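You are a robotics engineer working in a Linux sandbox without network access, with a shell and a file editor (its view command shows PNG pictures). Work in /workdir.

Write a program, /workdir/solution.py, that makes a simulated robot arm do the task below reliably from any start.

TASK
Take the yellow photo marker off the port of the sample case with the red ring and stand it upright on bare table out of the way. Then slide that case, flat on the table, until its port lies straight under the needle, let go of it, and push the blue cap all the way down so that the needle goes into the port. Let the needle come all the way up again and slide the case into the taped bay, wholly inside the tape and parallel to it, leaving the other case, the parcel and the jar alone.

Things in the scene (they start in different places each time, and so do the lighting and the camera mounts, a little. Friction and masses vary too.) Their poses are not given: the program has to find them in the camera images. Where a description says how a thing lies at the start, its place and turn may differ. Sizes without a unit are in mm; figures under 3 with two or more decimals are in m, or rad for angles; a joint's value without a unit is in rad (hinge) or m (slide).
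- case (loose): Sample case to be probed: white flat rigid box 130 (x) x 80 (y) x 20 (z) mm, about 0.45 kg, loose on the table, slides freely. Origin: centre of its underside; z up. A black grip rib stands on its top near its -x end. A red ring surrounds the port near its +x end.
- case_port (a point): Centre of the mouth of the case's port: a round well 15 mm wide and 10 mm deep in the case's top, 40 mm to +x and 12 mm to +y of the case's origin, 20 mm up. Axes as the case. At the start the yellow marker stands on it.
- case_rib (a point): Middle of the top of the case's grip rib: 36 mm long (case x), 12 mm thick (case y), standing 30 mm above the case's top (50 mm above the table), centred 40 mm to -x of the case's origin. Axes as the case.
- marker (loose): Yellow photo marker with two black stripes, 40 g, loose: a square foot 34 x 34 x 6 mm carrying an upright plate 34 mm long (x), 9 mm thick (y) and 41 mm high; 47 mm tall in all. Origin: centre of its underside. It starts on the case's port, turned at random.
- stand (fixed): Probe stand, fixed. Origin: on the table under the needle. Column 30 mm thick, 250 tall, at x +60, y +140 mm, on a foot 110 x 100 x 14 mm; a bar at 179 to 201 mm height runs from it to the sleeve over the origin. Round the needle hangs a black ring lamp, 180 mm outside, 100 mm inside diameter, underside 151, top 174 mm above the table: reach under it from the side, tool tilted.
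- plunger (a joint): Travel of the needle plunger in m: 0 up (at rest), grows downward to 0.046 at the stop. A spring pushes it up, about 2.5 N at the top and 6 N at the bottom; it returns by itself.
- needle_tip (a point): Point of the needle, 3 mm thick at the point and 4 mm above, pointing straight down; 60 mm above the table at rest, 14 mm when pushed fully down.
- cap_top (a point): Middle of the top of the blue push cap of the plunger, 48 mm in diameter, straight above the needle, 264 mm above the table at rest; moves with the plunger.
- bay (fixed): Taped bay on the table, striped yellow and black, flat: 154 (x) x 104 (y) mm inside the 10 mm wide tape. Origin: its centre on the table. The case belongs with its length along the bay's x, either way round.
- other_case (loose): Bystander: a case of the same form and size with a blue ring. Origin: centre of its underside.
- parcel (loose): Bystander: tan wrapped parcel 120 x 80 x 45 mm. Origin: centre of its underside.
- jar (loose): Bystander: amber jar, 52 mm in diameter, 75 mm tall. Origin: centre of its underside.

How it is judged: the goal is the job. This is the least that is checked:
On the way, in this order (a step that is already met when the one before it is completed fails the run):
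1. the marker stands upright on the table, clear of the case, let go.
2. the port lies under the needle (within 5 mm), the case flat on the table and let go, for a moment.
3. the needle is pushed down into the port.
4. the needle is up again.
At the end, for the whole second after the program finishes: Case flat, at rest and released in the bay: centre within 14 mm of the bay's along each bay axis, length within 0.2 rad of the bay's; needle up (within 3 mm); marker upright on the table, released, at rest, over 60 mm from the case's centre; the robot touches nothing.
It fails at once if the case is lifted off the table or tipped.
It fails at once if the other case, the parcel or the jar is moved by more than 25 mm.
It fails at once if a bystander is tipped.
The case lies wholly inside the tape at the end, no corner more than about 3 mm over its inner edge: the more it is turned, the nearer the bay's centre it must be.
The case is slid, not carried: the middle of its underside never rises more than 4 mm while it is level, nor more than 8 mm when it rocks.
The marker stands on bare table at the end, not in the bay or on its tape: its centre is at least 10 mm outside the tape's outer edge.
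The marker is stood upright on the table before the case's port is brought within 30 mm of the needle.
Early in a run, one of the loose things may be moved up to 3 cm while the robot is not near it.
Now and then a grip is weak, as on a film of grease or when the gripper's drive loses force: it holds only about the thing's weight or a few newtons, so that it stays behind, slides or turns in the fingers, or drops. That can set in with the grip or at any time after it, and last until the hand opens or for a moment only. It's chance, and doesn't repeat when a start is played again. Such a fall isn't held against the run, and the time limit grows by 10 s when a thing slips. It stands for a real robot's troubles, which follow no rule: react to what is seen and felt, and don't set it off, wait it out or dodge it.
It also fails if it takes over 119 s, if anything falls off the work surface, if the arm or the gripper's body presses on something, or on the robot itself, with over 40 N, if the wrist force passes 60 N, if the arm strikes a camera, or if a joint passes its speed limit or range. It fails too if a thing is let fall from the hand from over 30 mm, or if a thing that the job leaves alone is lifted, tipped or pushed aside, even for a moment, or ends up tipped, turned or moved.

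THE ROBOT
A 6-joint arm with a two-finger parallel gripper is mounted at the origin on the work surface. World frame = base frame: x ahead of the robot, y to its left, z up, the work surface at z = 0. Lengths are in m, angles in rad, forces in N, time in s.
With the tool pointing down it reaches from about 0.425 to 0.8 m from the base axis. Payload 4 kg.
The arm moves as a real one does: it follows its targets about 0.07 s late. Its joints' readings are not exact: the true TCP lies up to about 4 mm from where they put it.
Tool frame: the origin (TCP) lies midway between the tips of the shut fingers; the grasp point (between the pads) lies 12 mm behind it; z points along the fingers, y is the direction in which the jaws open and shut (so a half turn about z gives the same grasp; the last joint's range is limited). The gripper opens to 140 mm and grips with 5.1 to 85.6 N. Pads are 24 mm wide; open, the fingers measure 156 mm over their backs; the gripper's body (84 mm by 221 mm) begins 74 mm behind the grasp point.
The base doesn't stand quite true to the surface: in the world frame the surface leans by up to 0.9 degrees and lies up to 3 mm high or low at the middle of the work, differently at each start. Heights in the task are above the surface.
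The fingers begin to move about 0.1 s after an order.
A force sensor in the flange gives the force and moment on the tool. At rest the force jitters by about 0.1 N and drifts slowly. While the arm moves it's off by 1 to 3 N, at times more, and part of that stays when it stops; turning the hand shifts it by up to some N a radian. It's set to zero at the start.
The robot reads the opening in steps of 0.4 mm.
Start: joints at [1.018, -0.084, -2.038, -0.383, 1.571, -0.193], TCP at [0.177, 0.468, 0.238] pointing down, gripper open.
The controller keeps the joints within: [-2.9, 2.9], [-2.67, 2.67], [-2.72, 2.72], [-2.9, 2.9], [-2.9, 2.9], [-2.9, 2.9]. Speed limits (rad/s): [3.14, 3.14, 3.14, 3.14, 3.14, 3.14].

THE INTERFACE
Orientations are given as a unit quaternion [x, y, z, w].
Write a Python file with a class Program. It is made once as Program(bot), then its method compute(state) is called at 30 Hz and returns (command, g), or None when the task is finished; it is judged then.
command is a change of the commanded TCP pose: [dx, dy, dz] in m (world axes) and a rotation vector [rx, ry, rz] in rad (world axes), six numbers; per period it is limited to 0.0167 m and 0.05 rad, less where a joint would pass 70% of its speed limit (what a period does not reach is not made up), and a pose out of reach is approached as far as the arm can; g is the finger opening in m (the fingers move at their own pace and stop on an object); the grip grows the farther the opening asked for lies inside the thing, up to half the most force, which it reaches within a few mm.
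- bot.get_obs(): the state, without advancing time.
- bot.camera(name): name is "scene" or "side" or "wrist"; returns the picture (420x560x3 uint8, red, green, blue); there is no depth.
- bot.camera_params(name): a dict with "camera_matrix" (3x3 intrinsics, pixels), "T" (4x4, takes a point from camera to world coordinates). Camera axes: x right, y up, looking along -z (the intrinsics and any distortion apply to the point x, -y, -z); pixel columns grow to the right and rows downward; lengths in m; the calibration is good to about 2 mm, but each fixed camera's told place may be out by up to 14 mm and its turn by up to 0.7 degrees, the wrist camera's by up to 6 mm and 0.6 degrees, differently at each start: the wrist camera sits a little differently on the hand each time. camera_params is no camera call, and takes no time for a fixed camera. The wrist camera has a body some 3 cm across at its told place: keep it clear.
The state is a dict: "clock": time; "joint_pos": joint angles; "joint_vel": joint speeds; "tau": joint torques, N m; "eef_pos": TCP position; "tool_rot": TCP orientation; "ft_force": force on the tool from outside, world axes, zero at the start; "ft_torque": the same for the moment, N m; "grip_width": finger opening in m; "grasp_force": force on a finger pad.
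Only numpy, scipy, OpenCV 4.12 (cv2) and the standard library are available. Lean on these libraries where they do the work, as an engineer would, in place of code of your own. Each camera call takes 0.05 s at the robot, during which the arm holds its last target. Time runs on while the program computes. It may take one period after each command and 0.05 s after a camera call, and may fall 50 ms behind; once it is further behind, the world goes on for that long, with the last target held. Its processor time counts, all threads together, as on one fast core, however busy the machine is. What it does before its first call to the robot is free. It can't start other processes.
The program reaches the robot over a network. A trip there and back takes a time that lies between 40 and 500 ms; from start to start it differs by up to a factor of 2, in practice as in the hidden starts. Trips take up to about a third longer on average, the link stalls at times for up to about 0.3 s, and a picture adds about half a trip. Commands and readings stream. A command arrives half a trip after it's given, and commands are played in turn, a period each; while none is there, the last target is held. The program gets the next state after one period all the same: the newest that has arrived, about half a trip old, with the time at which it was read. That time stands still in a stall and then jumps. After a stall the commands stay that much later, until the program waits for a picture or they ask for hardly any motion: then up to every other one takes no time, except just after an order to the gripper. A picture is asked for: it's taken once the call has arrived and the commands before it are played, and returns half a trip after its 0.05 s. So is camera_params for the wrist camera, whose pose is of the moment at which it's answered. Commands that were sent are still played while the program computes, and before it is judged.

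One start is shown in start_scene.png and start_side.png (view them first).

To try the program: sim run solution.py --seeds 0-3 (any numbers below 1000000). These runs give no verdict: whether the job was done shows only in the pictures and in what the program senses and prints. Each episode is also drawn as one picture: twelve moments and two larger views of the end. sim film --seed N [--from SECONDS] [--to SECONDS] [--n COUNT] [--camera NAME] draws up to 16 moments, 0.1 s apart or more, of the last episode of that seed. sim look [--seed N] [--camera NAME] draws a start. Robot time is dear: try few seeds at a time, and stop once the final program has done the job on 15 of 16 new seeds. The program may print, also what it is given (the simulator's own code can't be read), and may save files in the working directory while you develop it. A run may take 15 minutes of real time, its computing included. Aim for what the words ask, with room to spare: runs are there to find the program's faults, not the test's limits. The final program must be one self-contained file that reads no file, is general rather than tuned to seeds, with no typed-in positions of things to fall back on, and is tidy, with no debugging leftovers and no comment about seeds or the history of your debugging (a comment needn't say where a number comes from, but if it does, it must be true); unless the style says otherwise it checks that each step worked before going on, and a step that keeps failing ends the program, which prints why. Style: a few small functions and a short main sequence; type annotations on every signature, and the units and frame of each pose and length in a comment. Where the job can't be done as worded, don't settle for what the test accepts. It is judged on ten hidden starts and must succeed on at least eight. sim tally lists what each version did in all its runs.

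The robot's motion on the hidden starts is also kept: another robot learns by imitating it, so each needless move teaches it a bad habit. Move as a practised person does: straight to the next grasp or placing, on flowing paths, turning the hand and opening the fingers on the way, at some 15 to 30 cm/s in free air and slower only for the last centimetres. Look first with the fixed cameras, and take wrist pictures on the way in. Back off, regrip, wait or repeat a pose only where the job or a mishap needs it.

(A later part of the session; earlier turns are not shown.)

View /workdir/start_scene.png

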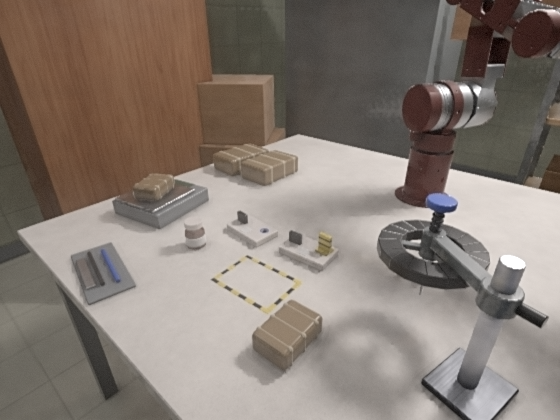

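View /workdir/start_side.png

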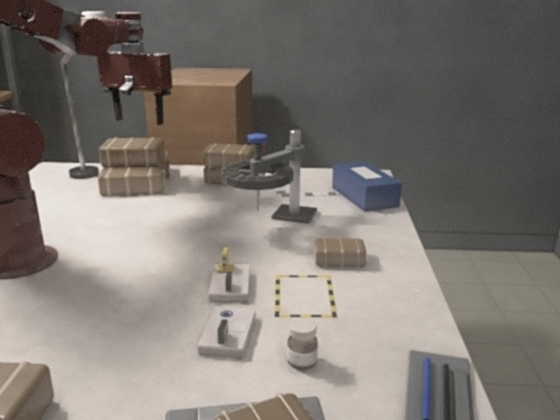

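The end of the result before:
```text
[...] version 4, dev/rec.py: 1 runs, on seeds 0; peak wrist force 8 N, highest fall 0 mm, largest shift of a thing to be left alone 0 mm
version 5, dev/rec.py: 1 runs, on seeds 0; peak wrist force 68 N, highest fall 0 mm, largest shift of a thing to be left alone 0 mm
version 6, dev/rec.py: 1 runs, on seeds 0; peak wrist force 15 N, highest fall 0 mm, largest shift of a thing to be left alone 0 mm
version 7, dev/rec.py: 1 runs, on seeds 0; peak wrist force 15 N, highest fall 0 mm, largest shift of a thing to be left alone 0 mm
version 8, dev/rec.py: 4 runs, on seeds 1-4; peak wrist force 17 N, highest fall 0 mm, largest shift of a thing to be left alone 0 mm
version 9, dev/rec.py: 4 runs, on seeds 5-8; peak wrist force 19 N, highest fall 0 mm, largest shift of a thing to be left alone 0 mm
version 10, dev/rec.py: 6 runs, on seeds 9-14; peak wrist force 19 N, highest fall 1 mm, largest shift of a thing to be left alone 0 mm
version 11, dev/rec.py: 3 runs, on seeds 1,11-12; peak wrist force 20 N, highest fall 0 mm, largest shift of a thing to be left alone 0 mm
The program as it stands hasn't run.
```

```bash
cd /workdir && sed -n 250,445p solution.py
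```

```bash
cd /workdir && cat dev/t10.py dev/show.py; sim --help; sim run --help
```

```text


def case_at(views: list[View], port: Array, shun: Numbers = (0, 0)) -> Array:
    """Rough pose of the case whose port lies under the point `port`; its rib is not the one at `shun` (m)."""
    rib = locate(views, "black", RIB[2], (0.02, 0.02), port, (0.05, 0.115), shun=shun)
    return placed(PORT, np.append(port[:2], PORT[2]), heading(port - rib) - heading(PORT - RIB))


def follow(views: list[View], patch: tuple[str, float, Numbers], place: Array) -> Array:
    """Where a patch last seen at `place` (m) is now; still there if the arm hides it."""
    try:
        return locate(views, *patch, place, (0, 0.045))
    except Failure:
        return place


def see_marker(view: View, near: Array, levels: Numbers) -> Array:
    """Pose of the marker, upright within 7 cm of `near` (m) at about one of the heights `levels` (m)."""
    fits, spread = [], (0.01, 0.01, 0.0002, 0.5)
    for z in levels:
        x, y, _, _ = locate([view], "yellow", z + 0.018, (0.034, 0.034), near, (0, 0.07))
        fits += [refine(view, MARKER_SHAPE, "yellowish", np.array([x, y, z, yaw]), spread, (12, 6, 3))
                 for yaw in np.arange(0, np.pi, np.pi / 6)]
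    pose, fit = max(fits, key=lambda f: f[1])
    if fit < 0.6:
        raise Failure("the marker is not seen standing upright")
    return pose


def see_case(view: View, guess: Array, held: bool = False, doubt: float = 0.0002) -> Array:
    """Pose of the red-ringed case, its height known to `doubt` (m); the fingers hide a held case's rib."""
    port = locate([view], "red", guess[2] + PORT[2], (0.024, 0.024), carried(guess, PORT), (0, 0.08))
    pose, fit = refine(view, RING_SHAPE, "dark", placed(PORT, port, guess[3]), (0.01, 0.01, 0.0002, 0.001), (8, 4, 3))
    if not held:
        turns = [placed(PORT, carried(pose, PORT), guess[3] + turn) for turn in np.arange(-0.7, 0.7, 0.02)]
        pose = max(turns, key=lambda trial: contrast(view, RIB_SHAPE, "dark", trial))
        pose, fit = refine(view, RING_SHAPE + RIB_SHAPE, "dark", pose, (0.01, 0.01, doubt, 0.2), (8, 4, 3))
    if fit < 0.6:
        raise Failure("the case with the red ring is not seen")
    return pose


def see_bay(view: View, guess: Array) -> Array:
    """Pose of the bay, the way round that `guess` has it."""
    rough = locate([view], "yellowish", guess[2], (0.174, 0.124), guess, (0, 0.04), rim=0.01)
    rough[3] = nearest(rough[3], guess[3], np.pi)
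    pose, fit = refine(view, BAY_SHAPE, "dark", rough, (0.01, 0.01, 0.0005, 0.2))
    if fit < 0.3:
        raise Failure("the bay's tape is not seen")
    return pose


def see_lamp(view: View, guess: Array) -> tuple[Array, float]:
    """The needle's tip (m), near `guess`, as the ring lamp's lower rim places it, and how well the rim fits."""
    sight = (guess - view.pose[:3, 3]) * (1, 1, 0) / apart(guess, view.pose[:3, 3])
    trials = [np.append(guess + shift * sight, 0) for shift in np.arange(-0.03, 0.03, 0.002)]
    rough = max(trials, key=lambda trial: contrast(view, LAMP_SHAPE, "dark", trial))
    pose, fit = max((refine(view, LAMP_SHAPE, "dark", rough + (0, 0, 0, turn), (0.01, 0.01, 0.0001, 0.2), (20, 8, 4, 3))
                     for turn in (-0.13, 0, 0.13)), key=lambda f: f[1])
    return pose[:3], fit


def bar_end(bar: Array, allowed: Array) -> tuple[int, int, float]:
    """Row and column, among those allowed, where a stripe along the rows of `bar` begins most clearly, and how so."""
    run = uniform_filter1d(gaussian_filter(bar, (0, 2)), 41, axis=0)
    step = (np.roll(run, -20, axis=0) - np.roll(run, 20, axis=0)) * allowed
    return *np.unravel_index(step.argmax(), step.shape), step.max()


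def see_tip(view: View, guess: Array, doubt: float) -> tuple[Array, float]:
    """Lower end (m) of a thin upright rod, level with `guess` and within `doubt` (m) of it, and how clear it is."""
    eye, steps = view.pose[:3, 3], np.arange(-doubt - 0.01, doubt + 0.01, 0.00025)
    sight = (guess - eye) * (1, 1, 0) / apart(guess, eye)
    wall = guess + steps[:, None, None] * (0, 0, 1) + steps[:, None] * np.cross(sight, (0, 0, 1))  # facing the camera
    r, g, b = np.nan_to_num(view.sample(view.project(wall)))
    # Steel can be as bright as the table, so tint counts too, each measured against the table's own grain.
    slope = gaussian_filter(np.array([r + g + b, r - b, r + b - 2 * g]), (0, 2, 2.5), order=(0, 0, 1))
    slope /= np.median(np.abs(slope[:, g > 0.4]), axis=1)[:, None, None]
    bar = np.sqrt((-np.roll(slope, 6, axis=2) * np.roll(slope, -6, axis=2)).sum(0).clip(0)) * (g > 0.2)
    row, column, clearness = bar_end(bar.clip(0, 5), np.abs(wall - guess).max(-1) < doubt)
    strength = np.median(bar[row + 8:row + 24, column])  # so clipped, the step lies where the stripe is half as strong
    row, column, _ = bar_end(bar.clip(0, max(strength, 5)), np.abs(wall - wall[row, column]).max(-1) < 0.003)
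    ray = wall[row, column] - eye
    return eye + ray * (guess[2] - eye[2]) / ray[2] + 0.0015 * sight, clearness  # the end seen is the point's near rim


def see_needle(view: View, guess: Array) -> Array:
    """The needle's tip (m) near `guess` and level with it: seen itself if it stands out, else by the lamp."""
    by_lamp, fit = see_lamp(view, guess)
    tip, clearness = see_tip(view, by_lamp, 0.008) if fit > 0.6 else see_tip(view, guess, 0.025)
    if clearness < 2.5 and fit <= 0.6:
        raise Failure("neither the needle nor the lamp is seen")
    return tip if clearness >= 2.5 else by_lamp


# ---------------------------------------------------------------- planning

def footprint(pose: Array, length: float = 0, width: float = 0, radius: float = 0) -> Array:
    """A rectangle at a thing's pose grown by `radius`: [x, y, yaw, half length, half width, radius]; m, rad."""
    return np.array([pose[0], pose[1], pose[3], length / 2, width / 2, radius])


def bystanders(places: list[Array], yaw: float) -> list[Array]:
    """Footprints of the other case, turned by `yaw`, the parcel and the jar, from the places (m) of their patches."""
    ring, parcel, jar = places
    return [footprint(placed(PORT, ring, yaw), 0.13, 0.08), footprint(parcel, radius=0.072), footprint(jar, radius=0.026)]


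def clearance(points: Array, things: Sequence[Array]) -> Array:
    """Level distance (m) from each point to the nearest footprint; negative inside."""
    x, y, yaw, length, width, radius = np.array(things).T
    local = (points[..., :1] - x + 1j * (points[..., 1:2] - y)) * np.exp(-1j * yaw)
    u, v = np.abs(local.real) - length, np.abs(local.imag) - width
    return (np.hypot(u.clip(0), v.clip(0)) + np.maximum(u, v).clip(None, 0) - radius).min(-1)


def plan_slide(case: Array, goal: Array, things: list[Array]) -> Array:
    """Case poses along a short route to `goal` that bows away from the footprints in `things`."""
    span = goal - case
    bends = np.linspace(-0.3, 0.3, 9)[:, None] * (-span[1], span[0], 0, 0)
    routes = np.array([curve([case, case + span / 4 + a, goal - span / 4 + b, goal]) for a, b in product(bends, bends)])
    edge = np.exp(1j * routes[:, ::4, 3:]) * (CASE_EDGE @ (1, 1j, 0)) + routes[:, ::4, :2] @ [[1], [1j]]
    gaps = clearance(np.stack([edge.real, edge.imag], -1), things).min(-1)
    lengths = np.linalg.norm(np.diff(routes[..., :2], axis=1), axis=-1).sum(1)
    return routes[np.argmin(lengths + 200 * ((0.05 - gaps).clip(0) ** 2).mean(1))]


def plan_spot(case: Array, probed: Array, bay: Array, things: list[Array]) -> Array:
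    """A near place [x, y] (m) for the marker, clear of the things, the bay, the lamp and both slides."""
    marker = carried(case, PORT)
    slides = np.r_[plan_slide(case, probed, things)[::8], plan_slide(probed, bay, things)[::8]]
    lamp = footprint(np.append(carried(probed, PORT), 0), radius=0.09)
    keep_off = things + [lamp, footprint(bay, 0.174, 0.124)] + [footprint(pose, 0.13, 0.08) for pose in slides]
    spots = marker[:2] + np.mgrid[-0.25:0.251:0.01, -0.25:0.251:0.01].reshape(2, -1).T
    spots = spots[np.abs(np.hypot(*spots.T) - 0.59) < 0.16]
    rib = footprint(np.append(carried(case, RIB), case[3]), 0.036, 0.012)
    on_the_way = clearance(np.linspace(marker[:2], spots, 12), things + [rib]).min(0)
    room = np.minimum(clearance(spots, keep_off), on_the_way + 0.03)
    best = np.argmax(room.clip(None, 0.075) - 0.12 * np.linalg.norm(spots - marker[:2], axis=1))
    if room[best] < 0.035:
        raise Failure("there is no free place for the marker")
    return spots[best]


# ---------------------------------------------------------------- the arm

class Arm:
    """The robot, moved by hand poses, with its newest state and its cameras."""

    def __init__(self, bot: Any) -> None:
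        self.bot, self.state, self.opening = bot, bot.get_obs(), 0.14
        self.synchronise()
        told = bot.camera_params("wrist")
        self.matrix, self.mount = told["camera_matrix"], np.linalg.solve(self.tool(), told["T"])  # camera to tool; m

    def calibrate(self) -> None:
        """Find where the wrist camera really sits on the hand from the known shape of the fingertips."""
        offset, fit = refine(View(self.bot.camera("wrist"), self.matrix, self.mount), fingers(self.opening, 0.015), "dark",
                             np.zeros(4), (0.004, 0.004, 0.004, 0.005), (20, 10, 5, 3))
        if fit > 0.4:
            self.mount[:3, 3] -= offset[:3]
            self.mount[:3] = Rotation.from_euler("z", -offset[3]).as_matrix() @ self.mount[:3]

    def tool(self) -> Array:
        """The tool frame as last read: 4x4, tool to world; m."""
        turn = Rotation.from_quat(self.state["tool_rot"]).as_matrix()
        return np.r_[np.c_[turn, self.state["eef_pos"]], [[0, 0, 0, 1]]]

    def sensed(self) -> Array:
        """The hand pose as last read."""
        x, _, z, tcp = self.tool()[:3].T
        return np.r_[tcp - GRASP_DEPTH * z, heading(x), np.arcsin(x[2])]

    def synchronise(self) -> None:
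        """Take the reading of an arm that rests in free air for its commanded pose."""
        self.pose, self.tcp, self.turn = self.sensed(), self.state["eef_pos"], Rotation.from_quat(self.state["tool_rot"])

    def step(self, pose: Array) -> Command:
        """The command that takes the hand to `pose` in one period."""
        turn = turn_of(pose)
        tcp = pose[:3] + turn.apply([0, 0, GRASP_DEPTH])
        change = np.r_[tcp - self.tcp, (turn * self.turn.inv()).as_rotvec()]
        self.pose, self.tcp, self.turn = pose.copy(), tcp, turn
        return change, self.opening

    def timed(self, path: Array, speed: float) -> Array:
        """Hand poses along `path`, one per period, easing into `speed` (m/s) and more gently out of it."""
        along = np.r_[0, np.linalg.norm(np.diff(path, axis=0) * HAND_SCALE, axis=1).cumsum()]
        ramps = min(0.9, 0.25 + 4 * along[-1])  # s
        time = np.arange(PERIOD / 2, max(along[-1] / speed + ramps / 2, ramps), PERIOD)
        pace = np.minimum(time / (0.4 * ramps), (time[-1] + PERIOD / 2 - time) / (0.6 * ramps)).clip(0, 1)
        done = np.cumsum(1 - np.cos(np.pi * pace))
        poses = np.stack([np.interp(done / done[-1] * along[-1], along, part) for part in path.T], axis=1)
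        return uniform_filter1d(np.r_[path[[0, 0]], poses, path[[-1, -1]]], 5, axis=0, mode="nearest")

    def move(self, *way: Array, speed: float = FREE_SPEED, opening: float | None = None) -> Motion:
```

```text
from show import *
_b=S.bar_end;st=[]
def be(bar,al): st.append(bar.max());return _b(bar,al)
S.bar_end=be
out=[]
for s in sys.argv[1:]:
    for n,t,a,k,r,f in [c for c in load(s)['calls'] if c[0]=='see_needle']:
        v,g=un(a);p,q=see_lamp(v,g);b,c=see_tip(v,p if q>.6 else g,.008 if q>.6 else .025)
        print(s,round(t,1),p[:2]*1e3,b[:2]*1e3,round(q,2),round(c,1),'strength %.1f'%st[-1])
        w=cv2.getRectSubPix(np.nan_to_num(v.rgb),(41,61),v.project(b-(0,.0015,0)).tolist())
        w=cv2.resize(((w-np.median(w))*900+128).clip(0,255).astype('u1'),None,fx=5,fy=5,interpolation=cv2.INTER_CUBIC);cv2.line(w,(0,152),(60,152),(255,0,0));out.append(w)
sheet(out,7)
import sys;sys.path.insert(0,'..')
from u import *
import solution as S
from solution import *
CASE_SHAPE=RING_SHAPE+RIB_SHAPE
_last={}
def un(x):
    if isinstance(x,tuple) and len(x) and isinstance(x[0],str) and x[0]=='V':
        v=View(_last['L']['pics'][x[1]][1],x[2],x[3])
        if x[4] is not None: v.rgb[np.unpackbits(x[4]).reshape(420,560)>0]=np.nan
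        return v
    return [un(y) for y in x] if isinstance(x,list) else x
def load(s):
    L={'st':[],'calls':[],'pics':[],'mount':[]};f=open(f'../data/r{s}.pkl','rb')
    while True:
        try: x=pickle.load(f)
        except Exception: break
        L[x[0]].append(x[1:])
    _last['L']=L;return L
def img(v): return (np.nan_to_num(v.rgb,nan=.05)*190).clip(0,255).astype('u1')
def draw(im,v,shape,pose,c):
    for s in shape: cv2.polylines(im,[(cv2.convexHull(v.project(carried(pose,s)).astype('f4'))*16).astype('i4')],True,c,1,cv2.LINE_AA,4)
def sheet(out,n=3,name='../m0.png'):
    out=out+[out[0]*0]*(-len(out)%n)
    cv2.imwrite(name,np.vstack([np.hstack(out[i:i+n]) for i in range(0,len(out),n)])[...,::-1])
if __name__=='__main__':
  out=[];last=None
  for s in sys.argv[1:]:
    for n,t,a,k,r,f in load(s)['calls']:
        if n not in('see_marker','see_case','see_bay','see_needle'): continue
        v=un(a)[0]
        if last is None or not np.array_equal(last,v.pose): out.append(img(v));cv2.putText(out[-1],f'{s} {t:.1f}',(5,410),0,.6,(255,255,0))
        last=v.pose
        if r is None: continue
        if n=='see_needle': cv2.circle(out[-1],v.project(r).round().astype(int).tolist(),6,(255,0,255),1)
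        else: draw(out[-1],v,{'see_marker':MARKER_SHAPE,'see_case':CASE_SHAPE+[box(.13,.08,.02,.02)],'see_bay':BAY_SHAPE}[n],r,(0,255,0))
  sheet(out)
usage: sim [-h] {run,look,film,tally} ...

positional arguments:
  {run,look,film,tally}

options:
  -h, --help            show this help message and exit
usage: sim run [-h] [--seeds SEEDS] [--film] program

positional arguments:
  program

options:
  -h, --help     show this help message and exit
  --seeds SEEDS
  --film
```

```bash
cd /workdir && cat r.txt | cut -c1-200 | head -80; cd dev && python3 t10.py 1 2 3 4 5 6 7 8 9 10 11 12 13 14
```

```text
seed 1: ran (37.2 s, 0.53 s of it while the program computed)
  peaks (forces smoothed over 0.04 s; joint_speed as a share of its limit): {'wrist_N': 20.27, 'joint_speed': 0.51}
  printed:
    KEY 1799219077.0055
    mount (array([-0.0025, -0.0042,  0.0002, -0.0048]), np.float64(0.5774647887323944))
      1.4 bystanders 0.00s [[0.684, -0.146, 1.498], [0.796, 0.063, 0.0], [0.667, -0.328, 0.0]] []
      5.4 see_marker 0.19s [ 0.5174 -0.0213  0.02    1.6431] [0.91, 0.89, 0.87, 0.46, 0.41, 0.37]
      5.4 plan_spot 0.06s [ 0.4174 -0.1113] []
      9.4 felt True z 34.8
     10.3 see_marker 0.22s [ 0.4186 -0.1131  0.      1.5257] [0.77, 0.67, 0.52, 0.27, 0.18, 0.18]
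     12.2 see_case 0.09s [ 0.5319 -0.06   -0.0011  1.6131] [0.95, 0.81]
     16.5 see_case 0.03s [ 0.5605  0.1789 -0.0018  1.5571] [1.0]
     16.5 see_needle 0.19s [0.5421 0.2434 0.0582] [0.92, 0.9, 0.52]
     18.3 see_case 0.13s [ 0.5545  0.2033 -0.0018  1.5642] [1.0, 0.9]
     18.3 see_needle 0.25s [0.5423 0.2429 0.0583] [0.66, 0.66, 0.58]
     22.8 felt True z 233.4
     26.2 see_needle 0.21s [0.5416 0.2427 0.0584] [0.69, 0.64, 0.6]
    PRESS 45.9
     27.1 bystanders 0.00s [[0.685, -0.146, 1.498], [0.798, 0.066, 0.0], [0.667, -0.326, 0.0]] []
     32.6 see_case 0.03s [ 0.5205 -0.2586 -0.0047  1.4191] [0.97]
     32.6 see_bay 0.10s [ 0.5157 -0.2743  0.001   1.3915] [0.79]
     34.1 see_case 0.13s [ 0.5173 -0.2745 -0.0047  1.4026] [1.0, 0.85]
     34.1 see_bay 0.16s [ 0.5164 -0.2741  0.0012  1.3893] [0.99]
seed 1 drawn, picture: /workdir/pics/film_40_1.png
1 run
1 16.5 [545.2685 246.3891] [542.1168 243.4009] 0.92 3.8 strength 45.0
1 18.3 [545.9479 244.3999] [542.3476 242.8667] 0.66 4.0 strength 46.0
1 26.2 [545.1774 244.299 ] [541.5907 242.745 ] 0.69 3.8 strength 32.8
2 17.3 [589.0148 208.4653] [588.3135 209.9887] 0.88 4.3 strength 71.5
2 18.9 [588.3886 207.0792] [588.1536 209.1358] 0.78 3.9 strength 75.9
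2 26.2 [587.9994 207.2407] [587.2473 209.2916] 0.73 3.7 strength 83.3
3 18.3 [555.0045 197.2279] [552.6738 227.7025] 0.3 3.6 strength 39.6
3 20.0 [550.6097 227.4861] [552.6068 227.0459] 0.76 3.8 strength 35.1
3 27.9 [550.3767 227.5817] [551.8834 227.1426] 0.74 4.2 strength 40.9
4 17.1 [629.6558 144.975 ] [614.184 182.483] 0.22 3.7 strength 41.1
4 18.9 [617.439  184.1025] [614.1054 182.3621] 0.81 3.3 strength 30.9
4 26.0 [617.207  183.8393] [613.4088 182.4237] 0.8 3.9 strength 25.6
5 18.4 [585.8464 150.9895] [587.4376 187.7015] 0.25 3.3 strength 57.1
5 20.3 [589.5887 187.2731] [587.9788 189.4921] 0.76 3.8 strength 71.7
5 29.1 [588.6024 186.0628] [586.484  188.5855] 0.77 4.1 strength 68.0
6 17.7 [591.0117 221.8427] [572.8703 251.3566] 0.23 3.7 strength 36.8
6 19.4 [576.1862 251.8256] [572.7791 250.6249] 0.85 4.1 strength 53.7
6 27.7 [575.7025 251.4989] [572.0395 250.5622] 0.84 4.1 strength 34.3
7 17.0 [542.6075 256.5335] [540.0113 278.7387] 0.24 3.9 strength 35.8
7 18.7 [538.1121 277.4008] [539.8582 277.4468] 0.91 4.1 strength 12.3
7 26.6 [537.7675 277.0917] [539.1818 277.6773] 0.89 3.9 strength 31.3
8 19.1 [587.2251 243.9791] [585.0409 273.2242] 0.26 4.1 strength 18.0
8 21.0 [583.6664 274.8828] [585.0678 272.7611] 0.71 3.9 strength 25.3
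8 28.5 [583.2638 274.2957] [584.6325 272.766 ] 0.72 3.8 strength 21.4
9 16.7 [561.435  227.0824] [570.132  254.4316] 0.2 3.9 strength 55.4
9 18.3 [572.4908 254.7627] [570.2957 254.1385] 0.79 3.9 strength 53.5
9 26.5 [572.3618 254.524 ] [569.9024 254.1703] 0.8 3.9 strength 50.3
10 17.2 [592.2679 178.8103] [588.5791 179.2897] 0.8 4.4 strength 53.2
10 18.7 [591.8011 178.6539] [588.3339 179.3883] 0.81 4.0 strength 45.3
10 26.3 [591.4256 178.4277] [587.7055 179.4344] 0.81 4.4 strength 41.7
11 15.9 [595.8762 181.1142] [597.0642 174.3256] 0.97 3.5 strength 5.7
11 17.4 [596.714  180.4329] [597.3678 179.3323] 0.73 3.6 strength 9.3
11 19.7 [596.8186 180.0613] [596.8341 177.2369] 0.74 3.9 strength 11.3
11 27.0 [596.228  179.4953] [596.3213 177.474 ] 0.71 4.0 strength 10.2
12 18.3 [524.1066 297.912 ] [524.7314 293.4772] 0.98 3.8 strength 17.2
12 20.0 [523.501  297.7296] [524.8236 294.4573] 0.79 3.8 strength 22.2
12 27.8 [523.2695 296.2285] [523.5953 293.1098] 0.86 3.4 strength 24.1
13 16.2 [595.44  179.886] [593.0548 180.7758] 0.92 4.0 strength 55.0
13 17.6 [595.5046 179.7103] [593.3364 180.7967] 0.71 4.0 strength 13.0
13 25.6 [594.7653 178.6914] [592.1354 180.6571] 0.72 4.0 strength 51.0
14 19.5 [577.9142 244.8969] [577.4449 242.8599] 0.75 4.6 strength 12.8
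14 21.3 [579.2662 244.1091] [577.0971 242.963 ] 0.63 4.5 strength 15.9
14 30.3 [578.3534 243.476 ] [576.1922 242.3364] 0.62 4.4 strength 14.8
```

```bash
cd /workdir/dev && cat > t11.py <<'E'
from show import *
out=[]
for s in sys.argv[1:]:
    n,t,a,k,r,f=[c for c in load(s)['calls'] if c[0]=='see_needle'][0]
    v,g=un(a);p,q=see_lamp(v,g)
    print(s,'guess',(g*1e3).round(1),'lamp',(p*1e3).round(1),round(q,2),'res',None if r is None else (r*1e3).round(1),'cam',(v.pose[:3,3]*1e3).round(0))
    im=img(v);draw(im,v,LAMP_SHAPE,np.append(p,0),(0,255,0))
    if r is not None: draw(im,v,LAMP_SHAPE,np.append(r[:3],0),(255,0,255))
    out.append(im)
sheet(out,3)
E
python3 t11.py 1 3 4 5 8 9 10 11 14
```

View /workdir/m0.png

```text
1 guess [551.5 235.3  58.2] lamp [545.3 246.4  58.2] 0.92 res [542.1 243.4  58.2] cam [564.  49. 210.]
3 guess [564.6 222.   52.8] lamp [555.  197.2  52.8] 0.3 res [553.2 225.9  52.8] cam [563.  30. 199.]
4 guess [610.  174.4  58. ] lamp [629.7 145.   58. ] 0.22 res [613.7 180.3  58. ] cam [591. -26. 208.]
5 guess [578.1 180.3  58.7] lamp [585.8 151.   58.7] 0.25 res [587.4 186.9  58.7] cam [551. -17. 205.]
8 guess [591.4 261.1  52.6] lamp [587.2 244.   52.6] 0.26 res [584.9 269.2  52.6] cam [592.  70. 199.]
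9 guess [561.5 253.2  57.7] lamp [561.4 227.1  57.7] 0.2 res [569.7 252.6  57.7] cam [571.  58. 206.]
10 guess [586.3 189.1  61.5] lamp [592.3 178.8  61.5] 0.8 res [589.1 177.7  61.5] cam [568.  -6. 215.]
11 guess [590.5 167.5  52.7] lamp [595.9 181.1  52.7] 0.97 res [597.1 174.3  52.7] cam [567. -16. 207.]
14 guess [571.2 242.1  56.6] lamp [577.9 244.9  56.6] 0.75 res [577.5 239.2  56.6] cam [580.  47. 208.]
```

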